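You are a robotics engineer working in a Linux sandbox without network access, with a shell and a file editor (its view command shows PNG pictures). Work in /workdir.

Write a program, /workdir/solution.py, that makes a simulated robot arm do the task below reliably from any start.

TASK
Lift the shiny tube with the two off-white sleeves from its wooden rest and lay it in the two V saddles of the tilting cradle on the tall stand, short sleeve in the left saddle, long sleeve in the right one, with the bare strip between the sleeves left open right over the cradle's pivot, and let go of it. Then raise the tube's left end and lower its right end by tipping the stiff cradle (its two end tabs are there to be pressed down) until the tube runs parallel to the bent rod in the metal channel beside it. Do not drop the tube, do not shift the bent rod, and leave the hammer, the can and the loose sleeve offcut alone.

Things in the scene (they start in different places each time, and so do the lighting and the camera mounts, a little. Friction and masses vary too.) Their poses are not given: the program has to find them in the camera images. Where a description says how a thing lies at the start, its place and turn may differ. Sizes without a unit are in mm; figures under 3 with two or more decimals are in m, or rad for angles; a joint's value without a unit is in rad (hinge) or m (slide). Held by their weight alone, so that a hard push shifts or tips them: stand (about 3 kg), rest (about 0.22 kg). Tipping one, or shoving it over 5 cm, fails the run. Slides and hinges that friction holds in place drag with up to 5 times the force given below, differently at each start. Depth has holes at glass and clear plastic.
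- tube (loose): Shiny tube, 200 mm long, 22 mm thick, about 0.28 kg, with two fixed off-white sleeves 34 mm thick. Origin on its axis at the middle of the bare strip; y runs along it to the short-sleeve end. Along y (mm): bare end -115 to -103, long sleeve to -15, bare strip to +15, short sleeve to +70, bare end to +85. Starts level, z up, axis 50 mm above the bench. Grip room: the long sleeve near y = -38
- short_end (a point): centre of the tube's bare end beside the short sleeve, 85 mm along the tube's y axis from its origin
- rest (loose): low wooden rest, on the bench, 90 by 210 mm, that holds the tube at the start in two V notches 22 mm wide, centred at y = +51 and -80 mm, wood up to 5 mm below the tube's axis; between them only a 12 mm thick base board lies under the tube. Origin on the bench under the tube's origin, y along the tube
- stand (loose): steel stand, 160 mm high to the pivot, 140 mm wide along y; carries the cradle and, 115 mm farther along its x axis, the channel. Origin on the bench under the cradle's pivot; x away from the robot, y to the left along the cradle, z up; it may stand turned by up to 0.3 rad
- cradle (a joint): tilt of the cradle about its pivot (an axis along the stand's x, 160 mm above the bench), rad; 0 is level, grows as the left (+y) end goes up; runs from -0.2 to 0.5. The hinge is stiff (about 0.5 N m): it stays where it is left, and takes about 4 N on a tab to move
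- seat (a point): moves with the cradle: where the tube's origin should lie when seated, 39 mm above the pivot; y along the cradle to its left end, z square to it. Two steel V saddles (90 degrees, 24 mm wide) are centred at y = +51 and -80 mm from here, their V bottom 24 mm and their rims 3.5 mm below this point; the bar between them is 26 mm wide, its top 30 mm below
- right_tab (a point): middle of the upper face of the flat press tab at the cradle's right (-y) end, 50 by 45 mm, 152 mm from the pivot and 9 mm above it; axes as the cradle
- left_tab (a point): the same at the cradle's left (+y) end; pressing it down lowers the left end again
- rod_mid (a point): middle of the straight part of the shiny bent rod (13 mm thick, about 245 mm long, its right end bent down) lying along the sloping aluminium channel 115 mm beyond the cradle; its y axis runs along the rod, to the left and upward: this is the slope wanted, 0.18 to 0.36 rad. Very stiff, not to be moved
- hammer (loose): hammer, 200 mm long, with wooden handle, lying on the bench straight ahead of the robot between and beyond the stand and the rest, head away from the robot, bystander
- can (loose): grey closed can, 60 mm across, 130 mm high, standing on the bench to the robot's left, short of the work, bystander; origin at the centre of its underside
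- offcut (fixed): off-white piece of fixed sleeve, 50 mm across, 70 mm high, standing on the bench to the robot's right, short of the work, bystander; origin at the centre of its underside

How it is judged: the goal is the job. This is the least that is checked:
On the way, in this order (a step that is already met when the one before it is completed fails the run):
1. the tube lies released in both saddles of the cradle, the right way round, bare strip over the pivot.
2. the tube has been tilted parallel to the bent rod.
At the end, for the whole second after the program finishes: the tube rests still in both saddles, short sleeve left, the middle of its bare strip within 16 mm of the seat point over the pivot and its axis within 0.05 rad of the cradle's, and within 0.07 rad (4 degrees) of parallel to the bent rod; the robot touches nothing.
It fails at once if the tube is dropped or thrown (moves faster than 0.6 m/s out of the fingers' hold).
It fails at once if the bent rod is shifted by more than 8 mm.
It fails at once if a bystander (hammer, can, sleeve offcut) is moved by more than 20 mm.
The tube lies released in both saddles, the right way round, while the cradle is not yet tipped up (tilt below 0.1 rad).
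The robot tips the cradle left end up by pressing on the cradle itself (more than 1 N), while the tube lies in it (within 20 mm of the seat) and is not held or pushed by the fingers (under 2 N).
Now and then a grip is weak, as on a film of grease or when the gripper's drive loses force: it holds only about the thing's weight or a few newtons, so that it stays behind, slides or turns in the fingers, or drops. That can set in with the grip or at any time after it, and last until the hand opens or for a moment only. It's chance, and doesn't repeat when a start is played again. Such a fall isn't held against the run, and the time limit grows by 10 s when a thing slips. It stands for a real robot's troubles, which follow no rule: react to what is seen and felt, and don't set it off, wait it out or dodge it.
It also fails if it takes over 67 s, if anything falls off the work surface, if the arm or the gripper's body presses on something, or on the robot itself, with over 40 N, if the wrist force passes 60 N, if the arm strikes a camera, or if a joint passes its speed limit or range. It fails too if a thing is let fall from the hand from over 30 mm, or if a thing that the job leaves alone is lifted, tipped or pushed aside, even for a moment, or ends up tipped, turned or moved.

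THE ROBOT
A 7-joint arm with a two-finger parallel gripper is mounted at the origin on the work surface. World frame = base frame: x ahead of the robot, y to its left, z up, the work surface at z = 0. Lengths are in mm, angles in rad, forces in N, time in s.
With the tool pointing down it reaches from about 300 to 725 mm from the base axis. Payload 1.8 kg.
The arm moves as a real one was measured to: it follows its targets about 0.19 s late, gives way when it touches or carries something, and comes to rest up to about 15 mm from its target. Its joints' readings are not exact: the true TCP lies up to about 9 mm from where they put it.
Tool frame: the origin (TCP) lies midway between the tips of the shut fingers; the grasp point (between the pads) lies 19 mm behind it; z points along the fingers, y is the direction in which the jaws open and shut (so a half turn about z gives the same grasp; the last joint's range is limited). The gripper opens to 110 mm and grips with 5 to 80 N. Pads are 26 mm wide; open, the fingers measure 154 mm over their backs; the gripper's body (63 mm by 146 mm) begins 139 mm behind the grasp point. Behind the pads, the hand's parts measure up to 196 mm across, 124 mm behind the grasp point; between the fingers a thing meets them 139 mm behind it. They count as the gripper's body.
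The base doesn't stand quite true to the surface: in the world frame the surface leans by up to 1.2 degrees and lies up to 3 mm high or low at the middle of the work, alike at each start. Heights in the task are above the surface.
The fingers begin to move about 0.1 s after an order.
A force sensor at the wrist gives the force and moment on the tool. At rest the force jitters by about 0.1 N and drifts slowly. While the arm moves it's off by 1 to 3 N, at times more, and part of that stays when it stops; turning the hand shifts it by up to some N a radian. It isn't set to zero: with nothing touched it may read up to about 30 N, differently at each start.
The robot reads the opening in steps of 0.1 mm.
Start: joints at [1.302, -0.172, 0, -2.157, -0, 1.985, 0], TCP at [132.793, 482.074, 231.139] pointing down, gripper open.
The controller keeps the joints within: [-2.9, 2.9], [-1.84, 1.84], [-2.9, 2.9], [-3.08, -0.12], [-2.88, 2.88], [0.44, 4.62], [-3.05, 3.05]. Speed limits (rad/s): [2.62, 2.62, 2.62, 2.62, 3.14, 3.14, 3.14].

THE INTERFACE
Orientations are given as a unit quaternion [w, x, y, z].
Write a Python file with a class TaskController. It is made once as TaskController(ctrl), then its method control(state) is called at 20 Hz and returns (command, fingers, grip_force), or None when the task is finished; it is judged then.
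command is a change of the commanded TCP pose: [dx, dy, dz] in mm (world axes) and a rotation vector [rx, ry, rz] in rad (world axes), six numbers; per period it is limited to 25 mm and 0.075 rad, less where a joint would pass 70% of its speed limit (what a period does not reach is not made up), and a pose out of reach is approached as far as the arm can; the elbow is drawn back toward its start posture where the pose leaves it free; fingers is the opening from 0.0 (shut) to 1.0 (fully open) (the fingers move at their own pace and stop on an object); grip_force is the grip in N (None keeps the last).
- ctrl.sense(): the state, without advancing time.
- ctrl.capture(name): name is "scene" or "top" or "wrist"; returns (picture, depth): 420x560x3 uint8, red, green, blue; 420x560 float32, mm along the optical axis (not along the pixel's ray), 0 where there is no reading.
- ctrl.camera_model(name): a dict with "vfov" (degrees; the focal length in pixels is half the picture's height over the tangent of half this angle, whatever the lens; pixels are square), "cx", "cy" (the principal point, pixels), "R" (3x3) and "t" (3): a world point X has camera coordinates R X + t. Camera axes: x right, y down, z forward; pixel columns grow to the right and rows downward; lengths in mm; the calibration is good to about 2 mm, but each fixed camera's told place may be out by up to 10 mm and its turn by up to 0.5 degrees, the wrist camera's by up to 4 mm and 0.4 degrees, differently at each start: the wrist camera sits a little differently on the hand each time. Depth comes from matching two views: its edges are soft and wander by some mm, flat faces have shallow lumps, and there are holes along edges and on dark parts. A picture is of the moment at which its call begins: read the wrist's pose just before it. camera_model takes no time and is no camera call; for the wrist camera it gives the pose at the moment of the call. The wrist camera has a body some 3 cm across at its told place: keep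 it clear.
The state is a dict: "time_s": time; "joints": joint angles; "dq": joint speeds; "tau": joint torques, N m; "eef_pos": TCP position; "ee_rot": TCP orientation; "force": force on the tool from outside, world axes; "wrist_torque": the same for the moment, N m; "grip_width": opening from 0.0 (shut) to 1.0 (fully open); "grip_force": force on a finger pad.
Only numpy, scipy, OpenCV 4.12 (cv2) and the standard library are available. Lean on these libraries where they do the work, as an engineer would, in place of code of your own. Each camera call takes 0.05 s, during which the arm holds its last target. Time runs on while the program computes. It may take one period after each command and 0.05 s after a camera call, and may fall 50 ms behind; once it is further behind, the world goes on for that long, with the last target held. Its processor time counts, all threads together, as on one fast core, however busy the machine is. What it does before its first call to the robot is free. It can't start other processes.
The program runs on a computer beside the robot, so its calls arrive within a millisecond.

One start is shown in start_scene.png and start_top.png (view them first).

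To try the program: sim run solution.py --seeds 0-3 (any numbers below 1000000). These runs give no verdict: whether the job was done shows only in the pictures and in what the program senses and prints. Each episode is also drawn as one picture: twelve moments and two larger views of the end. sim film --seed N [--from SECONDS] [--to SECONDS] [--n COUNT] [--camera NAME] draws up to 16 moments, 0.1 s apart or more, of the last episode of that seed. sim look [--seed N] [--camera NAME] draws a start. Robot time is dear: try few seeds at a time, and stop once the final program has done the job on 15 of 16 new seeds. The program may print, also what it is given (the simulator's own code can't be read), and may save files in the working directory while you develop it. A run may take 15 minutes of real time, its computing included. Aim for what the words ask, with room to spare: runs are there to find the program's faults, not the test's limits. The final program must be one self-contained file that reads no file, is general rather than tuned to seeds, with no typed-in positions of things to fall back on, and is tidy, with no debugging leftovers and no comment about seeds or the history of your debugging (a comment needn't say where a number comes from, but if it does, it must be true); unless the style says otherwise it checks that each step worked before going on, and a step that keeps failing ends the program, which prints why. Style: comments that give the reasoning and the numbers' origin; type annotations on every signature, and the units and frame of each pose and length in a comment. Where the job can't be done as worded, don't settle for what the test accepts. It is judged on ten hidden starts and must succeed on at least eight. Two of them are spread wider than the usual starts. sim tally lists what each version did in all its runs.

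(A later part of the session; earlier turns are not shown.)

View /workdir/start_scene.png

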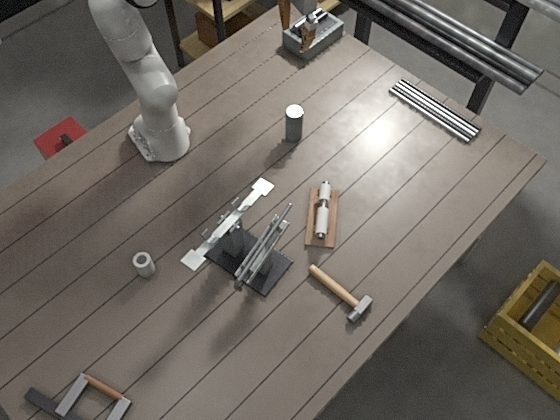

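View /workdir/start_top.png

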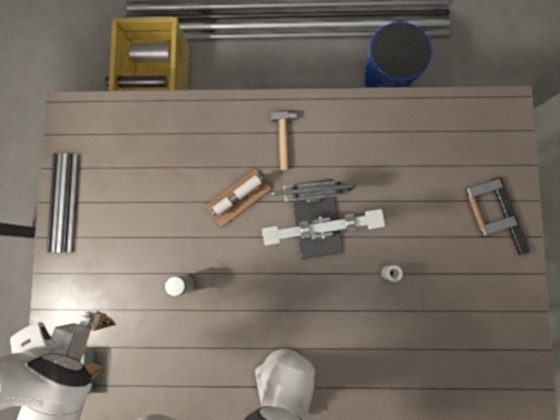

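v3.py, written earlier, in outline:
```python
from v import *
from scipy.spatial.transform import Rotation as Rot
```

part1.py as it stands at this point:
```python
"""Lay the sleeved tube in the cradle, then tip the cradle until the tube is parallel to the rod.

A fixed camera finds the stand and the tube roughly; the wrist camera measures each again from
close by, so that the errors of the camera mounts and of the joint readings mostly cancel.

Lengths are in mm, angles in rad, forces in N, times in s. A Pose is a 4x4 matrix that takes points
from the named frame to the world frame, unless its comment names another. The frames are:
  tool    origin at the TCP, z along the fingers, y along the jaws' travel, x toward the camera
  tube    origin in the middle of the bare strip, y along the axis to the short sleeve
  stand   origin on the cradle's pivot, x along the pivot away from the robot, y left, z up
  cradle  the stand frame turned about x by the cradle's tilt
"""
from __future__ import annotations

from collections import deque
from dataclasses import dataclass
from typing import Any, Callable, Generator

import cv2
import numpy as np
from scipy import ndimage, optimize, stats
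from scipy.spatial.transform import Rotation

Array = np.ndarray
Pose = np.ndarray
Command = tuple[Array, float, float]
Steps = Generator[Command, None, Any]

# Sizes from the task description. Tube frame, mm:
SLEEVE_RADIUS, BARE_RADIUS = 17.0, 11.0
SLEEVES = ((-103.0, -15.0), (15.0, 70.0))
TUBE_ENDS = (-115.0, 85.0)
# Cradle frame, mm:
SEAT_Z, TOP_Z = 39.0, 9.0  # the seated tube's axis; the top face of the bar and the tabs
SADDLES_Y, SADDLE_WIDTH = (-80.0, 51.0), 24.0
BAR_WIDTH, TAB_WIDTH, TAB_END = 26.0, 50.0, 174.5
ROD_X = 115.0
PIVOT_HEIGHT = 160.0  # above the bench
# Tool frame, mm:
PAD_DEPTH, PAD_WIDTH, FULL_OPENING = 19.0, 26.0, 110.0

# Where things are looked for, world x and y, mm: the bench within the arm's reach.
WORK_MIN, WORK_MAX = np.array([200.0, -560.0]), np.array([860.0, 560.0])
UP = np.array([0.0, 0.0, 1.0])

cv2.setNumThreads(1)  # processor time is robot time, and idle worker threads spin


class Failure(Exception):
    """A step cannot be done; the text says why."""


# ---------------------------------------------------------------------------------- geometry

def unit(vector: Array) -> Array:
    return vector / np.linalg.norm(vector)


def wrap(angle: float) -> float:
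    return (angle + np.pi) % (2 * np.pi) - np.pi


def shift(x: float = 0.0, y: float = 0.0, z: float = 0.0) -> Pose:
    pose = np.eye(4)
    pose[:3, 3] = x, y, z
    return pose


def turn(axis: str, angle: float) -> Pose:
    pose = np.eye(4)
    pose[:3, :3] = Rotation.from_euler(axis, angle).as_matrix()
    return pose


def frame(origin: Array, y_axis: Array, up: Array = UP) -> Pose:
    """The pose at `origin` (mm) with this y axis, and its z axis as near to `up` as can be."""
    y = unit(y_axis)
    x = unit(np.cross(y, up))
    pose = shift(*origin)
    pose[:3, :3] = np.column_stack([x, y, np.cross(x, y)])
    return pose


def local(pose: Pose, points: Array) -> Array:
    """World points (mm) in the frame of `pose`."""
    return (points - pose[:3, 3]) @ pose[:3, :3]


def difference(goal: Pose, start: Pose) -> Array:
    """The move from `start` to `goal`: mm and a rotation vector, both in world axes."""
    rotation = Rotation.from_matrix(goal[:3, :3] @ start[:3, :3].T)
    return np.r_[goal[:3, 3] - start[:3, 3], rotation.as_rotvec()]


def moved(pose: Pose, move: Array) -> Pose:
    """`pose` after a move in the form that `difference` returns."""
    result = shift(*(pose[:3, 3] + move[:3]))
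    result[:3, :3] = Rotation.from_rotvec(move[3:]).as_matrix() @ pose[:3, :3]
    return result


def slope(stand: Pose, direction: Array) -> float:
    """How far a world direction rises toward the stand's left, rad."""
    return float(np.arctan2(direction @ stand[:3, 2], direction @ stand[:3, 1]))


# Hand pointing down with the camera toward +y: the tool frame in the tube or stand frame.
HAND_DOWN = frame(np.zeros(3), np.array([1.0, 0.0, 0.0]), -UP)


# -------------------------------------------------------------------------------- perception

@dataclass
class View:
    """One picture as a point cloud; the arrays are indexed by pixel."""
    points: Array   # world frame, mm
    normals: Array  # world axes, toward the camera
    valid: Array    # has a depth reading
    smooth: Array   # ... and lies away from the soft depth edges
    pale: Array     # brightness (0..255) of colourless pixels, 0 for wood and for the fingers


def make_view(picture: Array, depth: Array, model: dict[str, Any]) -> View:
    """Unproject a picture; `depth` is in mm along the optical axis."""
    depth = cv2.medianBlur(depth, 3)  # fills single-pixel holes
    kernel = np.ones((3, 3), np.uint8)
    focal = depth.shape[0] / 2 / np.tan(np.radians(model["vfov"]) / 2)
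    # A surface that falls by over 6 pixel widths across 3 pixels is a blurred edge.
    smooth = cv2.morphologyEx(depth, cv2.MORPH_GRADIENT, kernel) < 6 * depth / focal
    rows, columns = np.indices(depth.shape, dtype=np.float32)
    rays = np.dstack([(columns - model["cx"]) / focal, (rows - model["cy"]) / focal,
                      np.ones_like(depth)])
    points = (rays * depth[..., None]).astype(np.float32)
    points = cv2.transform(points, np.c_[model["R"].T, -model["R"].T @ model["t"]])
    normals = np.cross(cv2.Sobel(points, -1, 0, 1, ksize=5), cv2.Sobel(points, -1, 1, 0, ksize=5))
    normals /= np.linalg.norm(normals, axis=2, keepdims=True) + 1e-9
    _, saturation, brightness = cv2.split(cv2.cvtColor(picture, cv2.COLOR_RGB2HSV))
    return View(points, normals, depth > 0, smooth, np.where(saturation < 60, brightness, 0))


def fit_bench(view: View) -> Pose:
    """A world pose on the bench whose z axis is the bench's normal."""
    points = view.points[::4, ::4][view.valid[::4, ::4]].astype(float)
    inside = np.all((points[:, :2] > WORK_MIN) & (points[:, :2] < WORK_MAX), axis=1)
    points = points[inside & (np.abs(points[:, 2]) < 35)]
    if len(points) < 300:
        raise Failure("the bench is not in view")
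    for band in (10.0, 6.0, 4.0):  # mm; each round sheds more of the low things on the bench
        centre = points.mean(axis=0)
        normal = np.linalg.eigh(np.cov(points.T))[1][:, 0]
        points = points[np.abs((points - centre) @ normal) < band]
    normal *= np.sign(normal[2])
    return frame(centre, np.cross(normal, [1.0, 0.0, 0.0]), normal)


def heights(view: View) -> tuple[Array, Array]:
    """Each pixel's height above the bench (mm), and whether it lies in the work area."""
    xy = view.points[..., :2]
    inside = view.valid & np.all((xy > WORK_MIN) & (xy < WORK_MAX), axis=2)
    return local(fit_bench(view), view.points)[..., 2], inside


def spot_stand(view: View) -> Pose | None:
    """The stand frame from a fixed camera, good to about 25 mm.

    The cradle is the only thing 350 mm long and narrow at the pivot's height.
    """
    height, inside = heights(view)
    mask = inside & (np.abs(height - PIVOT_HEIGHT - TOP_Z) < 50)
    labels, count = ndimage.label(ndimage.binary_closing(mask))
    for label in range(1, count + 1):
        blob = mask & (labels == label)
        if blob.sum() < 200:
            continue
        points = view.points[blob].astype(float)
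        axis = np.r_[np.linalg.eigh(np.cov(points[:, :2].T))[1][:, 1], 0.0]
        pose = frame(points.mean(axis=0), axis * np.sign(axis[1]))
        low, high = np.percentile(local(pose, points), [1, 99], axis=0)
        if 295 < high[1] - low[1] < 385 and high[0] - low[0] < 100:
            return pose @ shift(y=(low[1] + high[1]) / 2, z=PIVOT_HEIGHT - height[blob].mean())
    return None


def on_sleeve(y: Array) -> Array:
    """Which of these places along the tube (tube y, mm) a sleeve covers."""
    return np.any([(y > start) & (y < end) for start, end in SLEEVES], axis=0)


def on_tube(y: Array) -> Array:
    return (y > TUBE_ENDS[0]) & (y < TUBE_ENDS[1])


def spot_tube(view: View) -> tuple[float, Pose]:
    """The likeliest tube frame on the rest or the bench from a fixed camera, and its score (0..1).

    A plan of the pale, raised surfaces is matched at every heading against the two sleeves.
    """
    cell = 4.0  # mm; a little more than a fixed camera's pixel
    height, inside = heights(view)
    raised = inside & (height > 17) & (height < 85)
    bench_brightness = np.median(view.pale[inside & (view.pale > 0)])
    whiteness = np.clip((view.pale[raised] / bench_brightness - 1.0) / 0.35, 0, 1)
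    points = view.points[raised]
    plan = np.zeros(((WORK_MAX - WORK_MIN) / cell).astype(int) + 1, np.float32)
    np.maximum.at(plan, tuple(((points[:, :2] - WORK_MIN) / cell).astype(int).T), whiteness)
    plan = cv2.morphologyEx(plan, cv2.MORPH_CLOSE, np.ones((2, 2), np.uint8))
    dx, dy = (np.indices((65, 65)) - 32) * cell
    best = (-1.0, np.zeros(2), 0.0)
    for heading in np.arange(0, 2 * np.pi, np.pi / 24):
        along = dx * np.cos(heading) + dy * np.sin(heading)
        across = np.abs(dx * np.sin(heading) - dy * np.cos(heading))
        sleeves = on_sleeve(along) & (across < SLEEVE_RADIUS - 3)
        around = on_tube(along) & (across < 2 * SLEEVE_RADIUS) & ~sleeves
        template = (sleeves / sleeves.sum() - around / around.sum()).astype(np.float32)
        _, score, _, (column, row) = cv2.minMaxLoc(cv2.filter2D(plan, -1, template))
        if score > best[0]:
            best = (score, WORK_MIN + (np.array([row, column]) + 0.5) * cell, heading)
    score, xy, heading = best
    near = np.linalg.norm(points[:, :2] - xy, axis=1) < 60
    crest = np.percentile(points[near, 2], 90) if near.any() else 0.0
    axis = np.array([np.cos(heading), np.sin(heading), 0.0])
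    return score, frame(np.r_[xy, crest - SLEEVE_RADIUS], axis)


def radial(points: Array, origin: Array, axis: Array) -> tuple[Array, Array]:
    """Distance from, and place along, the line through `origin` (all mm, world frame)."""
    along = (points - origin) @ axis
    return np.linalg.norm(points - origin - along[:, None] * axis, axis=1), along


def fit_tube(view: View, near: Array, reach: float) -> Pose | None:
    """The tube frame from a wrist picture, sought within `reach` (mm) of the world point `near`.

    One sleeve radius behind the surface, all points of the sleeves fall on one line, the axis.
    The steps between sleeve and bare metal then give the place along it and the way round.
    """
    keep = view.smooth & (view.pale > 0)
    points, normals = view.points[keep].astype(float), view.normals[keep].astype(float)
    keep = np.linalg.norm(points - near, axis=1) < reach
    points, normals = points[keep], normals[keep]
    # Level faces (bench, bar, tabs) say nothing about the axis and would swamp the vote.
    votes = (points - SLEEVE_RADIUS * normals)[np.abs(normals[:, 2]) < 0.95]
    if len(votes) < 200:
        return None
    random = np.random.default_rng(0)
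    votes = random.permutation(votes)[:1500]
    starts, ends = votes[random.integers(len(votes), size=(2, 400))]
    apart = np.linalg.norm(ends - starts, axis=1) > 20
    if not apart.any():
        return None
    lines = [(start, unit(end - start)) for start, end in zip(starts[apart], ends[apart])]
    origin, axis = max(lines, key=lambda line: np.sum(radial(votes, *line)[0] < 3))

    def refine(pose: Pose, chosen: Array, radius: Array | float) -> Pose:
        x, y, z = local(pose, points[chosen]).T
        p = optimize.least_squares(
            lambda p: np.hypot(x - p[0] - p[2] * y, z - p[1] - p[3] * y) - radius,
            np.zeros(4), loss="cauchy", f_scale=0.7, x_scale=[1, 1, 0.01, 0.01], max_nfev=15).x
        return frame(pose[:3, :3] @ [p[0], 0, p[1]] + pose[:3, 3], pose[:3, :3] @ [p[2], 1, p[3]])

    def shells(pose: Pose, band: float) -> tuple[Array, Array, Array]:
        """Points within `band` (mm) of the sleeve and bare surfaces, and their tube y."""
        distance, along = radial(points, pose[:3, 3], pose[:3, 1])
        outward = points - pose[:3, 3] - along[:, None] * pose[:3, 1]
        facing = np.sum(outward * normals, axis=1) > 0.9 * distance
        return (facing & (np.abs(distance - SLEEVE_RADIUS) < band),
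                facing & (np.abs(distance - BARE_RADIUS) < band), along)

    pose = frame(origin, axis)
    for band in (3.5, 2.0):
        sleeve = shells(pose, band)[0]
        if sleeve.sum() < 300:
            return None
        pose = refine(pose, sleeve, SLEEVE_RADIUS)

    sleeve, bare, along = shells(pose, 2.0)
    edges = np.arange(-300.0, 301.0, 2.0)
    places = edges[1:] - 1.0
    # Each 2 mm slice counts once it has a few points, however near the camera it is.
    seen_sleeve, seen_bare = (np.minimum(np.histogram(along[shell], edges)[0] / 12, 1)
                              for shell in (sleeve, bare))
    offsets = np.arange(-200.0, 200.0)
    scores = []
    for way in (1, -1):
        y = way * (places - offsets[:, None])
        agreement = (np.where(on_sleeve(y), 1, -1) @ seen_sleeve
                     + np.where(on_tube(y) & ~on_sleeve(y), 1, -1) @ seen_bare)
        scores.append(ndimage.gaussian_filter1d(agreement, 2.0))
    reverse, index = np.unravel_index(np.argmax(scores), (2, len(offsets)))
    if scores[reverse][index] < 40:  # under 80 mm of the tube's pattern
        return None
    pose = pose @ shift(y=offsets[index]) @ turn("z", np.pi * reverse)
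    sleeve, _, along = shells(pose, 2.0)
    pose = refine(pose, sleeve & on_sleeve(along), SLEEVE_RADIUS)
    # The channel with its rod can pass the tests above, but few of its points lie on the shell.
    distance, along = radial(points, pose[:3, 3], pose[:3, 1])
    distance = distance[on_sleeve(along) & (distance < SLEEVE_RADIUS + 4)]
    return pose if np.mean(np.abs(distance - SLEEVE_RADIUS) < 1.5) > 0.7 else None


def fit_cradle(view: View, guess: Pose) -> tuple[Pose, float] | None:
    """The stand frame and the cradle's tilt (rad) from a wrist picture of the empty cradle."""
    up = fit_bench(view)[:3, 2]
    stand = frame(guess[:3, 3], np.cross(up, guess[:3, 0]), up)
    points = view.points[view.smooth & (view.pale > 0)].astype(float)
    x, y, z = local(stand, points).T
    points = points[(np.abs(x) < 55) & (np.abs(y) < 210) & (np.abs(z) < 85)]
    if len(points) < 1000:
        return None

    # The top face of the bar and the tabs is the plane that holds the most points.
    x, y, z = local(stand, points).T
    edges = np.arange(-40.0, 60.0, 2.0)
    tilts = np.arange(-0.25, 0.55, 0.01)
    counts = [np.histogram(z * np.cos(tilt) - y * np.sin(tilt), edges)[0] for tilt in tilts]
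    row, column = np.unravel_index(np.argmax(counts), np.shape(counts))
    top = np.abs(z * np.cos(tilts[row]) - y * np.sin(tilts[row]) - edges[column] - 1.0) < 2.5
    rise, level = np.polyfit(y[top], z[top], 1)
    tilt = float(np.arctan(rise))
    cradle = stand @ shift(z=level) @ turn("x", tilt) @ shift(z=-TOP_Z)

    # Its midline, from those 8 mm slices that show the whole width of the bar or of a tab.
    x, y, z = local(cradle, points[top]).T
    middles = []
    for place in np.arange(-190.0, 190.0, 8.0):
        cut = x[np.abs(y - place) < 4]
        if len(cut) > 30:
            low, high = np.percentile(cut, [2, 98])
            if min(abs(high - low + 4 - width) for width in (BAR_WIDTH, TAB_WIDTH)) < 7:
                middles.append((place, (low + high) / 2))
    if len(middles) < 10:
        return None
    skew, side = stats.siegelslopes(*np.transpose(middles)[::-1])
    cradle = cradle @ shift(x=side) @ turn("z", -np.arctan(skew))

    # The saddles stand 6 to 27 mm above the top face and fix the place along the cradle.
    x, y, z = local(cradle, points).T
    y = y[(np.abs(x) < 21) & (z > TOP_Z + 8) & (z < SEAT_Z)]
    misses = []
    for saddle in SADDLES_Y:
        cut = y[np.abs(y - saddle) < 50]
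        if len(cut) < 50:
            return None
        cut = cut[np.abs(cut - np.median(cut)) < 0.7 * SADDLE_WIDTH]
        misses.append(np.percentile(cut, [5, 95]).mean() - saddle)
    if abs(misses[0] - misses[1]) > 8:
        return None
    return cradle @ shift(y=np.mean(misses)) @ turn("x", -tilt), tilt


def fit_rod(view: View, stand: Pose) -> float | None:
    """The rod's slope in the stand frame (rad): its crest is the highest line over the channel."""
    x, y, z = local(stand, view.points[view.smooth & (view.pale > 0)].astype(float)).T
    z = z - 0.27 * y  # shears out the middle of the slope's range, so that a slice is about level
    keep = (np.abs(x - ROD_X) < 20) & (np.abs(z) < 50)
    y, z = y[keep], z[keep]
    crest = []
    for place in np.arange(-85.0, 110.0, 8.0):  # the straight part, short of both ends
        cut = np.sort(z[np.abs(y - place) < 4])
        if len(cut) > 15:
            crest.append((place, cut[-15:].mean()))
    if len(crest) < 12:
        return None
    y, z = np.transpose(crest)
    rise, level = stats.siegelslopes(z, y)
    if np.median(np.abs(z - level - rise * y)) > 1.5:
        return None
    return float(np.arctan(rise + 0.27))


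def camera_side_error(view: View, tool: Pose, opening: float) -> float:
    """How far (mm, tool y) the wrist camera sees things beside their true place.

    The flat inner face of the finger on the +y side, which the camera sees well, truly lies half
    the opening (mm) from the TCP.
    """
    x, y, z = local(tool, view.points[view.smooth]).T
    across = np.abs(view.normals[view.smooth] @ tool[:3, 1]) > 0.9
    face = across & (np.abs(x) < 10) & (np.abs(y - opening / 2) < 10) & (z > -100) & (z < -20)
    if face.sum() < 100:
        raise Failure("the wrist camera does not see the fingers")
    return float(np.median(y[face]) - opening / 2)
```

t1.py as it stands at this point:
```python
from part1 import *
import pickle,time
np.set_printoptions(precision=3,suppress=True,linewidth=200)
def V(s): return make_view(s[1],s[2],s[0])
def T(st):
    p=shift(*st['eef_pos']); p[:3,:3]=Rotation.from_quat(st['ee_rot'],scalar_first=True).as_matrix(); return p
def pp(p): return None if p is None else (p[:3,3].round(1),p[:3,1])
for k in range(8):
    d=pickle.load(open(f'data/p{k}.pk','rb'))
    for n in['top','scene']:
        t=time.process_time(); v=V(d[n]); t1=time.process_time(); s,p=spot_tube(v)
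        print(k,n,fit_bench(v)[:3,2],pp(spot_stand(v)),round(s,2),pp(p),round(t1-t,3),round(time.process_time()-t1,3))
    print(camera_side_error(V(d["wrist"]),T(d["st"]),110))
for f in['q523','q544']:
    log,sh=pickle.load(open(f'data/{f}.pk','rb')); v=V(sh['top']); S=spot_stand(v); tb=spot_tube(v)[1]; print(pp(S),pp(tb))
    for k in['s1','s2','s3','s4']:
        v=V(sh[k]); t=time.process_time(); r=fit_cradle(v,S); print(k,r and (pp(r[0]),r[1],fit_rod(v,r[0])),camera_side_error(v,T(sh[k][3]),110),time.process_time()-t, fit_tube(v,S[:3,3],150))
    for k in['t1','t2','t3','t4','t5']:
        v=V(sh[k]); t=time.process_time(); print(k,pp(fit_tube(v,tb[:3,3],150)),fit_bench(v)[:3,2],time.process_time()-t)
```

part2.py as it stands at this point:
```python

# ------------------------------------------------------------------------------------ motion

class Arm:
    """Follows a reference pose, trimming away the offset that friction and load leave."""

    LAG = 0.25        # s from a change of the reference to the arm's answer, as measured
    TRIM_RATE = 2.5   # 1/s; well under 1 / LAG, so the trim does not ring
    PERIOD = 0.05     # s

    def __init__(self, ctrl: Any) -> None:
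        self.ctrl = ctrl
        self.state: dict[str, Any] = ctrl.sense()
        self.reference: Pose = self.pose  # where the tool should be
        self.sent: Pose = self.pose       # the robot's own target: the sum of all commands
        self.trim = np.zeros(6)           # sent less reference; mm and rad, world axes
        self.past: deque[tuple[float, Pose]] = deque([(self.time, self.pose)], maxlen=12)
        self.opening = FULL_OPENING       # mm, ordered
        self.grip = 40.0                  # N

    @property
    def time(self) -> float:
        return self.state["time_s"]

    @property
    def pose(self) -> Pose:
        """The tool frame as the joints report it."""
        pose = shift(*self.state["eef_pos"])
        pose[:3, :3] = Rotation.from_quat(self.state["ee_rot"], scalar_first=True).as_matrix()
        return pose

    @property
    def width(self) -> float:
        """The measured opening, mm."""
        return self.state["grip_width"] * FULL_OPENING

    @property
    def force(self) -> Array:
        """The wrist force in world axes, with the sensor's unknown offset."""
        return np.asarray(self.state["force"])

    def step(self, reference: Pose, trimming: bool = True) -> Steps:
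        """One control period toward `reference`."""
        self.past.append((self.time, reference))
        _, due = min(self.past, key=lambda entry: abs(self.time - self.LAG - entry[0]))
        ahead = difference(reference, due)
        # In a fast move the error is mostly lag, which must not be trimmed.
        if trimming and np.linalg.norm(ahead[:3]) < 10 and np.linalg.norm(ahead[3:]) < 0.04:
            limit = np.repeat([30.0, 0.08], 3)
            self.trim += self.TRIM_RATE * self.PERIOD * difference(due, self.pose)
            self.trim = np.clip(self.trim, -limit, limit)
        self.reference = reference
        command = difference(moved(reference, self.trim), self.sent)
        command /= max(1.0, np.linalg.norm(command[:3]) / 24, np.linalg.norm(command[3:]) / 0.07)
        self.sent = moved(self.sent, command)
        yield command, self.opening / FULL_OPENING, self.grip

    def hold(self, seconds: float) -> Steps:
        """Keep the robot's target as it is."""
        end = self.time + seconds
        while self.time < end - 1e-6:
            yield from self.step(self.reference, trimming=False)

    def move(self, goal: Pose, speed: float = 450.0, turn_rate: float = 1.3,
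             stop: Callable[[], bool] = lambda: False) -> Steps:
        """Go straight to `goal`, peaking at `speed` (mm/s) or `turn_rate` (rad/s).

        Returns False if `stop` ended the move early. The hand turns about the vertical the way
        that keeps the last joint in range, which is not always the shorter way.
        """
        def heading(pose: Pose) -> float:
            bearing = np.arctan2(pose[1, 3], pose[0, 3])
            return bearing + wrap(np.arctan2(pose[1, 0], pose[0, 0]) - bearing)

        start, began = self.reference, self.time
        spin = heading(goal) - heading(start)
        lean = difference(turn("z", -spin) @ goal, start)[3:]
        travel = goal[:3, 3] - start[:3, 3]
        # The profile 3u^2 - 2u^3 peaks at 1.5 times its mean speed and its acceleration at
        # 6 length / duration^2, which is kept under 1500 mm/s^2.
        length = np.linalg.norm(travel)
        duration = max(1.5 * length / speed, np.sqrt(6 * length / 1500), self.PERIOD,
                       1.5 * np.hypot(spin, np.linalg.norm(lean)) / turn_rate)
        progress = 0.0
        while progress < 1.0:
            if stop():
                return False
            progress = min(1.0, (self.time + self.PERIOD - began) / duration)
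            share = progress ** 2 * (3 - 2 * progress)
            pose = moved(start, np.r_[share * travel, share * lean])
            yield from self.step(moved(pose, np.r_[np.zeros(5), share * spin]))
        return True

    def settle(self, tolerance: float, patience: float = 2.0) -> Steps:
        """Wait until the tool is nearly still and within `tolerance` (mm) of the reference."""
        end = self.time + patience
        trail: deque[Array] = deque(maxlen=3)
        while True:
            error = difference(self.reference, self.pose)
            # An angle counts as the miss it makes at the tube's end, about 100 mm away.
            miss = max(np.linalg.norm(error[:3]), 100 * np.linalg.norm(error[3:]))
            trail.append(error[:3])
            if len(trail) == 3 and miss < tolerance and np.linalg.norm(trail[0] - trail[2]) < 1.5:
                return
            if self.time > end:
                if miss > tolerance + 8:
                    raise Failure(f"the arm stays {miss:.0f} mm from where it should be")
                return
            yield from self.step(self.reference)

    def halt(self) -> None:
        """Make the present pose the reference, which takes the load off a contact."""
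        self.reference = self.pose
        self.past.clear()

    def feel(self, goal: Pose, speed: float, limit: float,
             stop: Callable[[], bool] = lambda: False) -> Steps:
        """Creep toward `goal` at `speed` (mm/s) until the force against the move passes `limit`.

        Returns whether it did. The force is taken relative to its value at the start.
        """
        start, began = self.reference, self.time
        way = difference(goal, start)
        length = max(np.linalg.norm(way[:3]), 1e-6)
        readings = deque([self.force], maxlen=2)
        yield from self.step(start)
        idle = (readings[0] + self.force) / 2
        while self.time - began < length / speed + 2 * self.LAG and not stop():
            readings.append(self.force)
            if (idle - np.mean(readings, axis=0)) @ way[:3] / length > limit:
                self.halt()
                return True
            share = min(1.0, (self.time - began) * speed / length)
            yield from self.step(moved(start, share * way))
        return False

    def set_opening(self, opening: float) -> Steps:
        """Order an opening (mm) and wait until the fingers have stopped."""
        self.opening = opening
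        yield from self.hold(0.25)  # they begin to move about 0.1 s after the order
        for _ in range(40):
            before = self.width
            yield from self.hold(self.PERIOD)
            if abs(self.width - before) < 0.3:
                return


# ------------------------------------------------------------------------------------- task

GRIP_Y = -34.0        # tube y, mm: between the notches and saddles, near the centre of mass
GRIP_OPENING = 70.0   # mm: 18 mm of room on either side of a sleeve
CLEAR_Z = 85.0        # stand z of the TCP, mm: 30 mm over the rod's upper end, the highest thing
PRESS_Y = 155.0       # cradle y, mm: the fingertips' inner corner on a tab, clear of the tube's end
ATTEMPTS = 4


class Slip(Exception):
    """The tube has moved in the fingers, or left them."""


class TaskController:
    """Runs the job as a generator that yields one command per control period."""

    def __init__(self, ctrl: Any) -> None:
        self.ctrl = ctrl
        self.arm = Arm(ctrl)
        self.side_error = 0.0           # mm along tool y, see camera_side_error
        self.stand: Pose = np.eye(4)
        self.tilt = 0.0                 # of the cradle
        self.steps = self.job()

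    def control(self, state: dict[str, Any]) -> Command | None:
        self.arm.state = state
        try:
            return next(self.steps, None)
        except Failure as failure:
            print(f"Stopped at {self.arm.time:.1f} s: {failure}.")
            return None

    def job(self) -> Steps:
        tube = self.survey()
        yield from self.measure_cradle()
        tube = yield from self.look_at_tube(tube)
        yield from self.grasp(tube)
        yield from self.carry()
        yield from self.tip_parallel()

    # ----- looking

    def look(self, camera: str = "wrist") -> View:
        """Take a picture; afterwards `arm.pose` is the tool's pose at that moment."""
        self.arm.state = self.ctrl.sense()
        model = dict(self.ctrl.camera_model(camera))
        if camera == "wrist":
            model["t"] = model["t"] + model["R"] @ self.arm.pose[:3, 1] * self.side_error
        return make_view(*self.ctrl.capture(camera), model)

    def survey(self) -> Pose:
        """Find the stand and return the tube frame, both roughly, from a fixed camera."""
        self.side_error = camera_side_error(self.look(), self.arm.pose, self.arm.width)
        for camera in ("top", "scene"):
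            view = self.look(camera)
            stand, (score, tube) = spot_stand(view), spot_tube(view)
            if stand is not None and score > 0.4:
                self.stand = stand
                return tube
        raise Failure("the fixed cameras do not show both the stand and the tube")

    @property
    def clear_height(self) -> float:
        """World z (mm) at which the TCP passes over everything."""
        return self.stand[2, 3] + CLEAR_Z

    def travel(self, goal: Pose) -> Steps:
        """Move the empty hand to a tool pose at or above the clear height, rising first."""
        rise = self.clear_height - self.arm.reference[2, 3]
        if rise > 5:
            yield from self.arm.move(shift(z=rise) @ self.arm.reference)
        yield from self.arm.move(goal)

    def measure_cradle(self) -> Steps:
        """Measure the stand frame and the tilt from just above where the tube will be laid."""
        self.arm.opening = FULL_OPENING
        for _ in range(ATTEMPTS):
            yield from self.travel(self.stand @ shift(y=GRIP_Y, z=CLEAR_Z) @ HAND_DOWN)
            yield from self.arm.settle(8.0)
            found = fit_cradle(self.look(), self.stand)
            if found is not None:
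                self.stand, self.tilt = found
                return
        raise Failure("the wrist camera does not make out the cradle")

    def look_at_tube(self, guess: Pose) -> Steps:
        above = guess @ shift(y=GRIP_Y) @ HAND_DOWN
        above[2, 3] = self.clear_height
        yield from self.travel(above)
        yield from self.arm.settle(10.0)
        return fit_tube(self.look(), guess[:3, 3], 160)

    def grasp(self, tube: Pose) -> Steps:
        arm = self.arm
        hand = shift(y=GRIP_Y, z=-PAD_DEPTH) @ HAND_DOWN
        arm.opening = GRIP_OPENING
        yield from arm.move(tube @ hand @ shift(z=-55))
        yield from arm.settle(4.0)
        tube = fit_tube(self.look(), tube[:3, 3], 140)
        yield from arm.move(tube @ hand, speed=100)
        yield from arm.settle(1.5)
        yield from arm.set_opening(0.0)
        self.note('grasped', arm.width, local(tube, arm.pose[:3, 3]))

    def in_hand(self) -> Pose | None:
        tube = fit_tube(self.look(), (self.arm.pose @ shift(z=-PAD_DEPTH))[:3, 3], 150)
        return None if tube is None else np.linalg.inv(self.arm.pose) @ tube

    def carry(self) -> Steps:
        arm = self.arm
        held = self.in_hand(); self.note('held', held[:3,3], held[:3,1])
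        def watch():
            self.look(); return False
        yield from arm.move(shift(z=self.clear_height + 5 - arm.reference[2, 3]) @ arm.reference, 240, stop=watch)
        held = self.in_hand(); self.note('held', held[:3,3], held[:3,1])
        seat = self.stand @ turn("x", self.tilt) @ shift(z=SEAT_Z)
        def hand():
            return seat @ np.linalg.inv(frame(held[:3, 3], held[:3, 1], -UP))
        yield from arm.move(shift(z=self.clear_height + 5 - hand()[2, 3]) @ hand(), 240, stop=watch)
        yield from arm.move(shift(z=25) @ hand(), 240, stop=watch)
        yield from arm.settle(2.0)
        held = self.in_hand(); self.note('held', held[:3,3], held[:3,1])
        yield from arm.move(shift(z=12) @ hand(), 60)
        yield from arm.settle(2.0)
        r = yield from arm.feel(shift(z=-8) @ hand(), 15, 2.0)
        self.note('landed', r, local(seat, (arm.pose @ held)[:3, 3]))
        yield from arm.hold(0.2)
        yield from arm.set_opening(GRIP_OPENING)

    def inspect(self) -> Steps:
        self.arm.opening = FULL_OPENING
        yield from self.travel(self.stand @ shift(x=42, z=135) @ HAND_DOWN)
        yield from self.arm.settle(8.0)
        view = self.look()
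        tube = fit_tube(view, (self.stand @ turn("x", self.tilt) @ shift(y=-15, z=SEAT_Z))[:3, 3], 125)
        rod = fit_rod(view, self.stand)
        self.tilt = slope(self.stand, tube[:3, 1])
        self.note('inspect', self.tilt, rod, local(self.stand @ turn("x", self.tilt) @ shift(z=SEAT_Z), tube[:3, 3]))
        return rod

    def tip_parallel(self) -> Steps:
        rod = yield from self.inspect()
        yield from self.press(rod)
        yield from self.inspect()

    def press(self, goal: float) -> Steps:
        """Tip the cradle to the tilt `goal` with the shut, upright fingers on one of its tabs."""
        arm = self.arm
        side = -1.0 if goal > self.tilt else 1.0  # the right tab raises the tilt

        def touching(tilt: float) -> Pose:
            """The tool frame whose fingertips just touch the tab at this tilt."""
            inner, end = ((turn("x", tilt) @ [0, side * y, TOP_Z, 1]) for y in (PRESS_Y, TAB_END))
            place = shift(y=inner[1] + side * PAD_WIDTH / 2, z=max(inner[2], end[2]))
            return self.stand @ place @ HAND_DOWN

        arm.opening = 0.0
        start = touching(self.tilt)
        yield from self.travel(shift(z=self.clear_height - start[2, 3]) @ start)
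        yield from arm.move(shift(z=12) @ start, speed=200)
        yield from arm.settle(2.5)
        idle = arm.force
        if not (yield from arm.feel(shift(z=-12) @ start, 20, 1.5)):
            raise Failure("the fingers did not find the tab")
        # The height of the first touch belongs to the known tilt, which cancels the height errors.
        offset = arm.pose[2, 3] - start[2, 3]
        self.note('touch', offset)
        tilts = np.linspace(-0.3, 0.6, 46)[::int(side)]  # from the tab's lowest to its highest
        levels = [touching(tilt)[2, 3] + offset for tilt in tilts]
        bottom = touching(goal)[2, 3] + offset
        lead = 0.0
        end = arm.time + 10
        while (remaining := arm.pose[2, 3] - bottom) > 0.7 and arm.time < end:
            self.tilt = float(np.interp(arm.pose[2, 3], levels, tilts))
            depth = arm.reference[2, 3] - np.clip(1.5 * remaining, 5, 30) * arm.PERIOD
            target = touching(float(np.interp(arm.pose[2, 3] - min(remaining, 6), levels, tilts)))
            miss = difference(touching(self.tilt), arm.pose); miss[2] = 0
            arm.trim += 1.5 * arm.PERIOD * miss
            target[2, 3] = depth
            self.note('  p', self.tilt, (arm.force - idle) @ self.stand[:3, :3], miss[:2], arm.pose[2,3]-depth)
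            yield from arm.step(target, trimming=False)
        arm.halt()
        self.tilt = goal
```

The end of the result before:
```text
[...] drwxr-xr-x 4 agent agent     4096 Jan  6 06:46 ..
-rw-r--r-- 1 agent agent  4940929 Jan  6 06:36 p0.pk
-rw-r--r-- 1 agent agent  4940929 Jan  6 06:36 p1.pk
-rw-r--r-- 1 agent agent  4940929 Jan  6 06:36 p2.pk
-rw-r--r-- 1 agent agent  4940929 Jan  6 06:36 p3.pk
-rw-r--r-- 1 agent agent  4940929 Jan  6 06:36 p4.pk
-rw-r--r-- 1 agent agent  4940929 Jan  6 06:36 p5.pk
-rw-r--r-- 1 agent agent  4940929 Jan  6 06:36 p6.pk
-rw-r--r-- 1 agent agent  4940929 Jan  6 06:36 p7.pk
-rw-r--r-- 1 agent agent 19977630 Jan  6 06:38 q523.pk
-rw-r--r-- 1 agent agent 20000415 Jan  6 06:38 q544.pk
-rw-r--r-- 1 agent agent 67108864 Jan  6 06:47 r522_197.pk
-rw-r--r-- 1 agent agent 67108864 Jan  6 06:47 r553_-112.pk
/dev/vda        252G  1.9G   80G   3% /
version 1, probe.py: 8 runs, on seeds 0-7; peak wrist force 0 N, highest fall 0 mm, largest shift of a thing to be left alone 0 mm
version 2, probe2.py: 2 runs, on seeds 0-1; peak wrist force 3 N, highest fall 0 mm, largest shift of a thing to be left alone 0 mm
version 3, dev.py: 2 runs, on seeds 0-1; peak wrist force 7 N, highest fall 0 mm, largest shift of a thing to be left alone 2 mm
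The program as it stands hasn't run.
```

```bash
cd /workdir; python3 - <<'E'
s=open('part1.py').read()
s=s.replace('''    points: Array   # world frame, mm
''','''    depth: Array    # mm along the optical axis, 0 for no reading
    points: Array   # world frame, mm
''').replace('''    valid: Array    # has a depth reading
    smooth: Array   # ... and lies away from the soft depth edges
''','''    smooth: Array   # has a reading and lies away from the soft depth edges
''').replace('''    return View(points, normals, depth > 0, smooth, np.where(saturation < 60, brightness, 0))''','''    return View(depth, points, normals, smooth, np.where(saturation < 60, brightness, 0))''')
s=s.replace("view.points[::4, ::4][view.valid[::4, ::4]]","view.points[::4, ::4][view.smooth[::4, ::4]]").replace("inside = view.valid &","inside = (view.depth > 0) &")
# stricter tube test: the outline must be filled
s=s.replace('''    # The channel with its rod can pass the tests above, but few of its points lie on the shell.
    distance, along = radial(points, pose[:3, 3], pose[:3, 1])
    distance = distance[on_sleeve(along) & (distance < SLEEVE_RADIUS + 4)]
    return pose if np.mean(np.abs(distance - SLEEVE_RADIUS) < 1.5) > 0.7 else None
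''','''    # The channel with its rod can pass the tests above, but its points fit a sleeve loosely.
    distance, along = radial(points, pose[:3, 3], pose[:3, 1])
    misfit = np.abs(distance[on_sleeve(along) & (distance < SLEEVE_RADIUS + 4)] - SLEEVE_RADIUS)
    MIS.append(np.median(misfit))
    return pose if np.median(misfit) < 0.55 else None
''')
a=s.index('def fit_cradle'); b=s.index('    # Its midline')
s=s[:a]+'''def fit_top(view: View, stand: Pose) -> tuple[Pose, float, Array] | None:
    """The cradle frame, its tilt (rad) and the world points on its top face, tube or no tube.

    The top face of the bar and the tabs is the plane near the pivot that holds the most points.
    """
    points = view.points[view.smooth & (view.pale > 0)].astype(float)
    x, y, z = local(stand, points).T
    keep = (np.abs(x) < 55) & (np.abs(y) < 210) & (np.abs(z) < 100)
    points, y, z = points[keep], y[keep], z[keep]
    edges = np.arange(TOP_Z - 30, TOP_Z + 30, 2.0)
    tilts = np.arange(-0.25, 0.55, 0.01)
    counts = [np.histogram(z * np.cos(tilt) - y * np.sin(tilt), edges)[0] for tilt in tilts]
    row, column = np.unravel_index(np.argmax(counts), np.shape(counts))
    top = np.abs(z * np.cos(tilts[row]) - y * np.sin(tilts[row]) - edges[column] - 1.0) < 2.5
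    if top.sum() < 800:
        return None
    rise, level = np.polyfit(y[top], z[top], 1)
    tilt = float(np.arctan(rise))
    return stand @ shift(z=level) @ turn("x", tilt) @ shift(z=-TOP_Z), tilt, points[top]


def fit_cradle(view: View, guess: Pose) -> tuple[Pose, float] | None:
    """The stand frame and the cradle's tilt (rad) from a wrist picture of the empty cradle."""
    up = fit_bench(view)[:3, 2]
    found = fit_top(view, frame(guess[:3, 3], np.cross(up, guess[:3, 0]), up))
    if found is None:
        return None
    cradle, tilt, top = found

'''+s[b:]
s=s.replace("    # Its midline, from","    # The midline, from").replace("local(cradle, points[top]).T","local(cradle, top).T").replace("x, y, z = local(cradle, points).T","x, y, z = local(cradle, view.points[view.smooth]).T")
s=s.replace("class Failure","MIS=[]\nclass Failure")
open('part1.py','w').write(s)
E
sed -i 's/fit_tube(v,S\[:3,3\],150))/fit_tube(v,S[:3,3],250) is None)/' t1.py; echo 'print(np.round(MIS,2))' >> t1.py; python3 t1.py | tail -22
```

```text
0.9920703310497601
(array([523.2, 204.7, 164.6]), array([0.295, 0.955, 0.   ])) (array([ 630., -162.,   53.]), array([-0.259,  0.966,  0.   ]))
s1 ((array([523.4, 195.8, 166. ]), array([ 0.292,  0.956, -0.01 ])), -0.09409236471676026, 0.3138419477366434) -0.018564298633201304 0.14800751000000023 True
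s2 ((array([523.7, 196. , 165.9]), array([ 0.288,  0.958, -0.011])), -0.09403511316876989, 0.3146581854281793) -0.006865141961135635 0.14048222100000007 True
s3 ((array([521.8, 197.1, 165.3]), array([ 0.286,  0.958, -0.01 ])), -0.0945177203412304, 0.316013004274976) 0.04739543295533366 0.17535890299999934 True
s4 ((array([522.3, 196.6, 164.7]), array([ 0.285,  0.958, -0.011])), -0.0940937174180685, 0.31459204866716967) -0.059666299083339425 0.1450261260000012 False
t1 (array([ 621.9, -181.9,   58.7]), array([-0.203,  0.979, -0.027])) [-0.013  0.028  1.   ] 0.09800019399999904
t2 (array([ 623.1, -177.3,   57.3]), array([-0.205,  0.978, -0.025])) [-0.013  0.025  1.   ] 0.06952536000000009
t3 (array([ 623.3, -177.2,   57.4]), array([-0.206,  0.978, -0.025])) [-0.014  0.026  1.   ] 0.06899617000000013
t4 (array([ 623.4, -176. ,   57. ]), array([-0.207,  0.978, -0.026])) [-0.014  0.025  1.   ] 0.07159865300000057
t5 (array([ 623.6, -176.3,   57.1]), array([-0.205,  0.978, -0.027])) [-0.015  0.025  1.   ] 0.07168975299999936
(array([543.7, -93.4, 156.1]), array([-0.279,  0.96 ,  0.   ])) (array([446. , 274. ,  47.4]), array([-0.259,  0.966,  0.   ]))
s1 ((array([ 551.7, -115.2,  164.7]), array([-0.265,  0.964, -0.03 ])), 0.026258061312577092, 0.2362260134947655) -3.110957443812822 0.12685919599999984 True
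s2 ((array([ 551.5, -115.4,  164.8]), array([-0.265,  0.964, -0.031])), 0.02624983924910927, 0.23913564581032248) -3.138846596323262 0.13685428500000008 True
s3 ((array([ 550.8, -114. ,  163.6]), array([-0.266,  0.964, -0.03 ])), 0.026135311891214295, 0.23997930963061376) -3.194779798912748 0.17393722999999994 True
s4 ((array([ 551.8, -113.2,  163.8]), array([-0.269,  0.963, -0.031])), 0.02664075169389711, 0.23486331963231072) -3.170864018928775 0.14137757499999992 True
t1 (array([451. , 247. ,  51.6]), array([-0.215,  0.976, -0.024])) [-0.032  0.019  0.999] 0.15281286499999958
t2 (array([448.1, 251.9,  51.4]), array([-0.22 ,  0.975, -0.019])) [-0.031  0.014  0.999] 0.06822533999999969
t3 (array([448. , 252.7,  51.4]), array([-0.224,  0.975, -0.019])) [-0.031  0.013  0.999] 0.06651507700000003
t4 (array([446.9, 254.2,  51.4]), array([-0.224,  0.974, -0.018])) [-0.03   0.012  0.999] 0.07364332499999904
t5 (array([446.9, 254.2,  51.3]), array([-0.225,  0.974, -0.017])) [-0.03   0.011  0.999] 0.07200888399999883
[0.18 0.36 0.26 0.28 0.26 0.25 0.39 0.24 0.26 0.26 0.24]
```

```bash
cd /workdir; python3 - <<'E'
s=open('part1.py').read()
s=s.replace('''    depth: Array    # mm along''','''    eye: Array      # the camera's place, world frame, mm (not per pixel)
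    depth: Array    # mm along''').replace("    return View(depth, points, normals, smooth, np.where(saturation < 60, brightness, 0))","    return View(eye, depth, points, normals, smooth, np.where(saturation < 60, brightness, 0))")
s=s.replace('''    points = cv2.transform(points, np.c_[model["R"].T, -model["R"].T @ model["t"]])''','''    eye = -model["R"].T @ model["t"]
    points = cv2.transform(points, np.c_[model["R"].T, eye])''')
a=s.index("    # The channel with its rod can pass"); b=s.index("def fit_top")
s=s[:a]+'''    # The rod with the channel's rims can pass the tests above, but one sees down between them.
    return pose if seen_through(view, pose) < 0.08 else None


def seen_through(view: View, tube: Pose) -> float:
    """The share of the sight lines through the sleeves' core that are not stopped by them."""
    eye = local(tube, view.eye)
    rays = local(tube, view.points[::2, ::2][view.depth[::2, ::2] > 0]) - eye
    flat = rays[:, ::2]  # tube x and z
    nearest = -(flat @ eye[::2]) / np.sum(flat ** 2, axis=1)  # share of the ray, at the axis
    x, y, z = (eye + nearest[:, None] * rays).T
    core = (np.hypot(x, z) < 0.7 * SLEEVE_RADIUS) & on_sleeve(y - 6) & on_sleeve(y + 6)
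    short_of_axis = (nearest[core] - 1) * np.linalg.norm(flat[core], axis=1)  # mm
    r = float(np.mean(short_of_axis < 0.5 * SLEEVE_RADIUS)) if core.any() else 1.0; MIS.append(r)
    return r


'''+s[b:]
open('part1.py','w').write(s)
E
python3 t1.py | tail -1
```

```text
[0. 0. 0. 0. 0. 0. 0. 0. 0. 0. 0.]
```

```bash
cd /workdir; cat > t2.py <<'E'
from part1 import *
from v3 import scat
import pickle
log,sh=pickle.load(open('data/q523.pk','rb')); V=lambda s: make_view(s[1],s[2],s[0])
S=spot_stand(V(sh['top'])); v=V(sh['s4']); p=fit_tube(v,S[:3,3],250); print(p)
P=local(p,v.points[v.depth>0]); k=(abs(P[:,0])<40)&(abs(P[:,1])<130); c=np.where(v.smooth[v.depth>0][:,None],[0,0,0],[0,150,255]).astype(np.uint8)
k2=k&on_sleeve(P[:,1])
cv2.imwrite('a.png',np.hstack([scat(P[k2][:,[0,2]],c[k2],(-40,40),(-40,40),6),scat(P[k][:,[1,2]],c[k],(-120,100),(-40,40),6)]))
E
python3 t2.py
```

View /workdir/a.png

```text
[[  0.3   -0.95   0.01 490.18]
 [  0.95   0.3   -0.   184.12]
 [ -0.     0.01   1.   405.89]
 [  0.     0.     0.     1.  ]]
```

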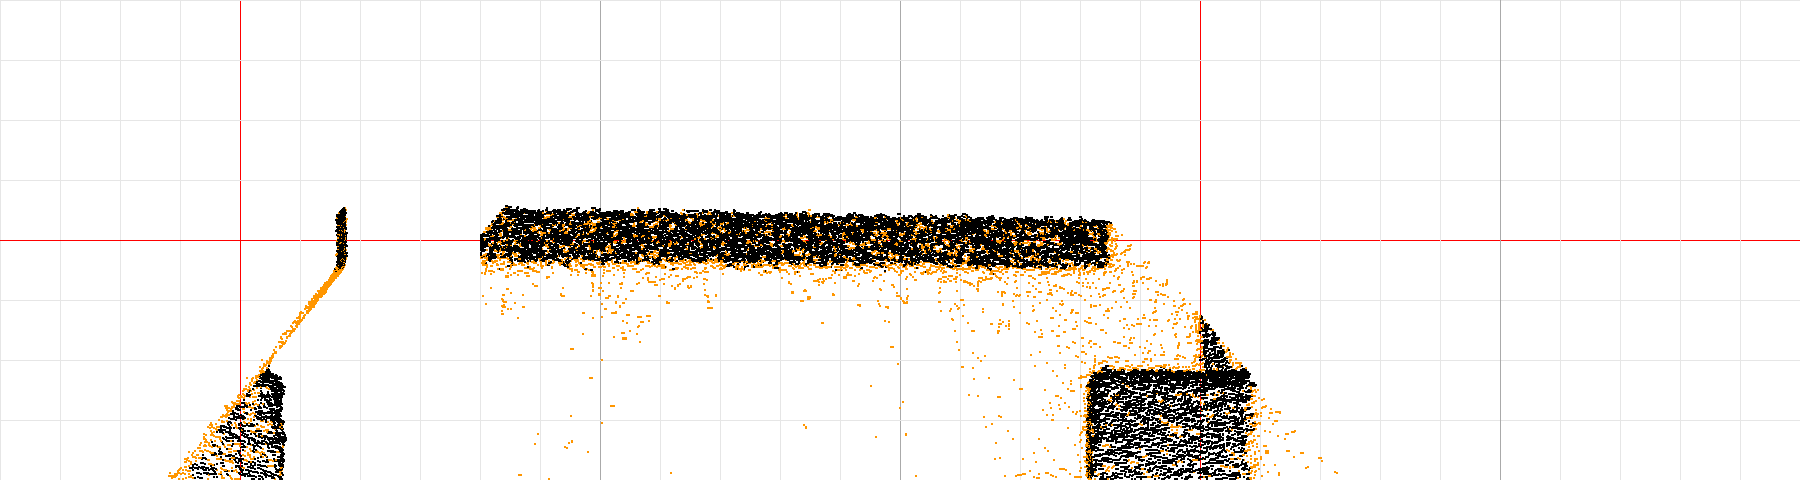

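```bash
cd /workdir; python3 - <<'E'
s=open('part1.py').read()
s=s.replace('''    keep = view.smooth & (view.pale > 0)
    points, normals''','''    keep = view.smooth & (view.pale > 0) & (view.depth > 115)  # nearer is the gripper's grey body
    points, normals''')
open('part1.py','w').write(s)
E
python3 t1.py | tail -1;  sed -i 's/,250) is None/,150) is None/' t1.py; python3 t1.py | tail -1
python3 - <<'E'
s=open('/workdir/part1.py').read()
s=s.replace('''    r = float(np.mean(short_of_axis < 0.5 * SLEEVE_RADIUS)) if core.any() else 1.0; MIS.append(r)
    return r
''','''    return float(np.mean(short_of_axis < 0.5 * SLEEVE_RADIUS)) if core.any() else 1.0
''').replace("MIS=[]\n","")
open('/workdir/part1.py','w').write(s)
s=open('/workdir/part2.py').read()
s=s[:s.index('# ------------------------------------------------------------------------------------- task')]
open('/workdir/part2.py','w').write(s)
E
cat > part3.py <<'E'
# ---------------------------------------------------------------------------------- planning

GRIP_Y = -31.0        # tube y, mm: the pads just on the long sleeve, near the centre of mass
CLEAR_Z = 85.0        # stand z of the TCP, mm: 30 mm over the rod's upper end and a level tube
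OVERVIEW_Z = 135.0    # stand z of the TCP, mm: over a fully tipped tab, with all the stand in view
PRESS_Y = 155.0       # cradle y, mm: the fingertips' inner corner on a tab, clear of the tube's end


def on_tube_points(tube: Pose, points: Array, margin: float) -> Array:
    """Which world points lie within `margin` (mm) of the tube's outline."""
    x, y, z = local(tube, points).T
    return ((np.hypot(x, z) < SLEEVE_RADIUS + margin)
            & (y > TUBE_ENDS[0] - margin) & (y < TUBE_ENDS[1] + margin))


def hand_hits(tool: Pose, opening: float, obstacles: Array) -> int:
    """How many world points lie in the hand at this opening (mm), or behind it on its way in."""
    x, y, z = local(tool, obstacles).T
    y, back = np.abs(y), -z
    # Half sizes from the robot's description plus 5 to 10 mm; a finger thickens toward its root.
    fingers = (back > -3) & (np.abs(x) < 18) & (y < opening / 2 + 7 + 0.3 * back)
    body = (back > 135) & (np.abs(x) < 42) & (y < 108)
    camera_and_wrist = (back > 195) & (x > -75) & (x < 105) & (y < 75)
    return int(np.sum(fingers | body | camera_and_wrist))


def plan_grasp(tube: Pose, obstacles: Array) -> tuple[Pose, float]:
    """The plainest free grasp of the long sleeve: the tool in the tube frame, and the opening (mm).

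    On the rest the first choice is free. The others are for a tube that has fallen onto the
    bench or next to the stand: a shallower or narrower grasp, or a leaning hand.
    """
    # With the short end toward the robot's base, the last joint only reaches the reversed grasp.
    reverse = unit(tube[:2, 3]) @ tube[:2, 1] < -0.93
    pitch_of_tube = np.arcsin(tube[2, 1])
    leans = sorted(product(np.arange(-0.75, 0.76, 0.15), (0.0, -0.25, 0.25, -0.5, 0.5)),
                   key=lambda lean: np.hypot(*lean))
    for (pitch, roll), depth, opening in product(leans, (PAD_DEPTH, 11.0), (70.0, 52.0)):
        grasp = (shift(y=GRIP_Y) @ turn("y", roll) @ turn("x", pitch) @ shift(z=-depth)
                 @ turn("z", np.pi * reverse) @ HAND_DOWN)
        if abs(pitch + pitch_of_tube) < 0.8 and hand_hits(tube @ grasp, opening, obstacles) < 4:
            return grasp, opening
    raise Failure("the tube lies where the hand cannot get at it")


def plan_lift(tube: Pose, grasp: Pose, obstacles: Array) -> Array:
    """The least level move (world, mm) after which the hand and tube can rise past all overhangs.

    It is made with the tube 30 mm up, out of its notches. `grasp` is the tool in the tube frame.
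    """
    obstacles = obstacles[obstacles[:, 2] > tube[2, 3] + 40]

    def hits(aside: Array) -> int:
        way = [share * aside + 30 * UP for share in (0.33, 0.67)] if aside.any() else []
        way += [aside + height * UP for height in np.arange(30.0, 200.0, 25.0)]
        return sum(int(on_tube_points(shift(*place) @ tube, obstacles, 10).sum())
                   + hand_hits(shift(*place) @ tube @ grasp, 2 * SLEEVE_RADIUS, obstacles)
                   for place in way)

    choices = [np.zeros(3)] + [
        distance * np.array([np.cos(heading), np.sin(heading), 0.0])
        for distance in (25, 50, 80, 120) for heading in np.arange(8) * np.pi / 4]
    return next((aside for aside in choices if hits(aside) < 4), None) if hits(choices[0]) >= 4 else choices[0]


# -------------------------------------------------------------------------------------- task

ATTEMPTS = 4


class Slip(Exception):
    """The tube has moved in the fingers, or left them."""


class TaskController:
    """Runs the job as a generator that yields one command per control period."""

    def __init__(self, ctrl: Any) -> None:
        self.ctrl = ctrl
        self.arm = Arm(ctrl)
        self.home: Pose = self.arm.pose    # tool; here the arm hides nothing from the cameras
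        self.side_error = 0.0              # mm along tool y, see camera_side_error
        self.stand: Pose = np.eye(4)
        self.tilt = 0.0                    # of the cradle
        self.tall = np.empty((0, 3))       # world points, mm, on the stand and the can
        self.steps = self.job()

    def control(self, state: dict[str, Any]) -> Command | None:
        self.arm.state = state
        try:
            return next(self.steps, None)
        except Failure as failure:
            print(f"Stopped at {self.arm.time:.1f} s: {failure}.")
            return None

    def job(self) -> Steps:
        guess = self.survey()
        yield from self.ready_cradle(CLEAR_Z)
        for _ in range(ATTEMPTS):
            try:
                yield from self.transfer(guess)
            except Slip as slip:
                print(f"Slip at {self.arm.time:.1f} s: {slip}.")
            seated, rod, guess = yield from self.inspect()
            if seated:
                break
            guess = yield from self.find_tube()
        else:
            raise Failure("the tube could not be laid in the saddles")
        for _ in range(ATTEMPTS):
            yield from self.press(rod)
            seated, rod, tube = yield from self.inspect()
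            if not seated:
                raise Failure("the tube has left its seat")
            if abs(slope(self.stand, tube[:3, 1]) - rod) < 0.025:
                return
        raise Failure("the cradle could not be set to the rod's slope")
E
```

```text
[0.45 0.   0.   0.   0.   0.   0.49 0.   0.   0.   0.   0.  ]
[0.48 0.48 0.   0.   0.   0.   0.   0.   0.   0.   0.   0.  ]
```

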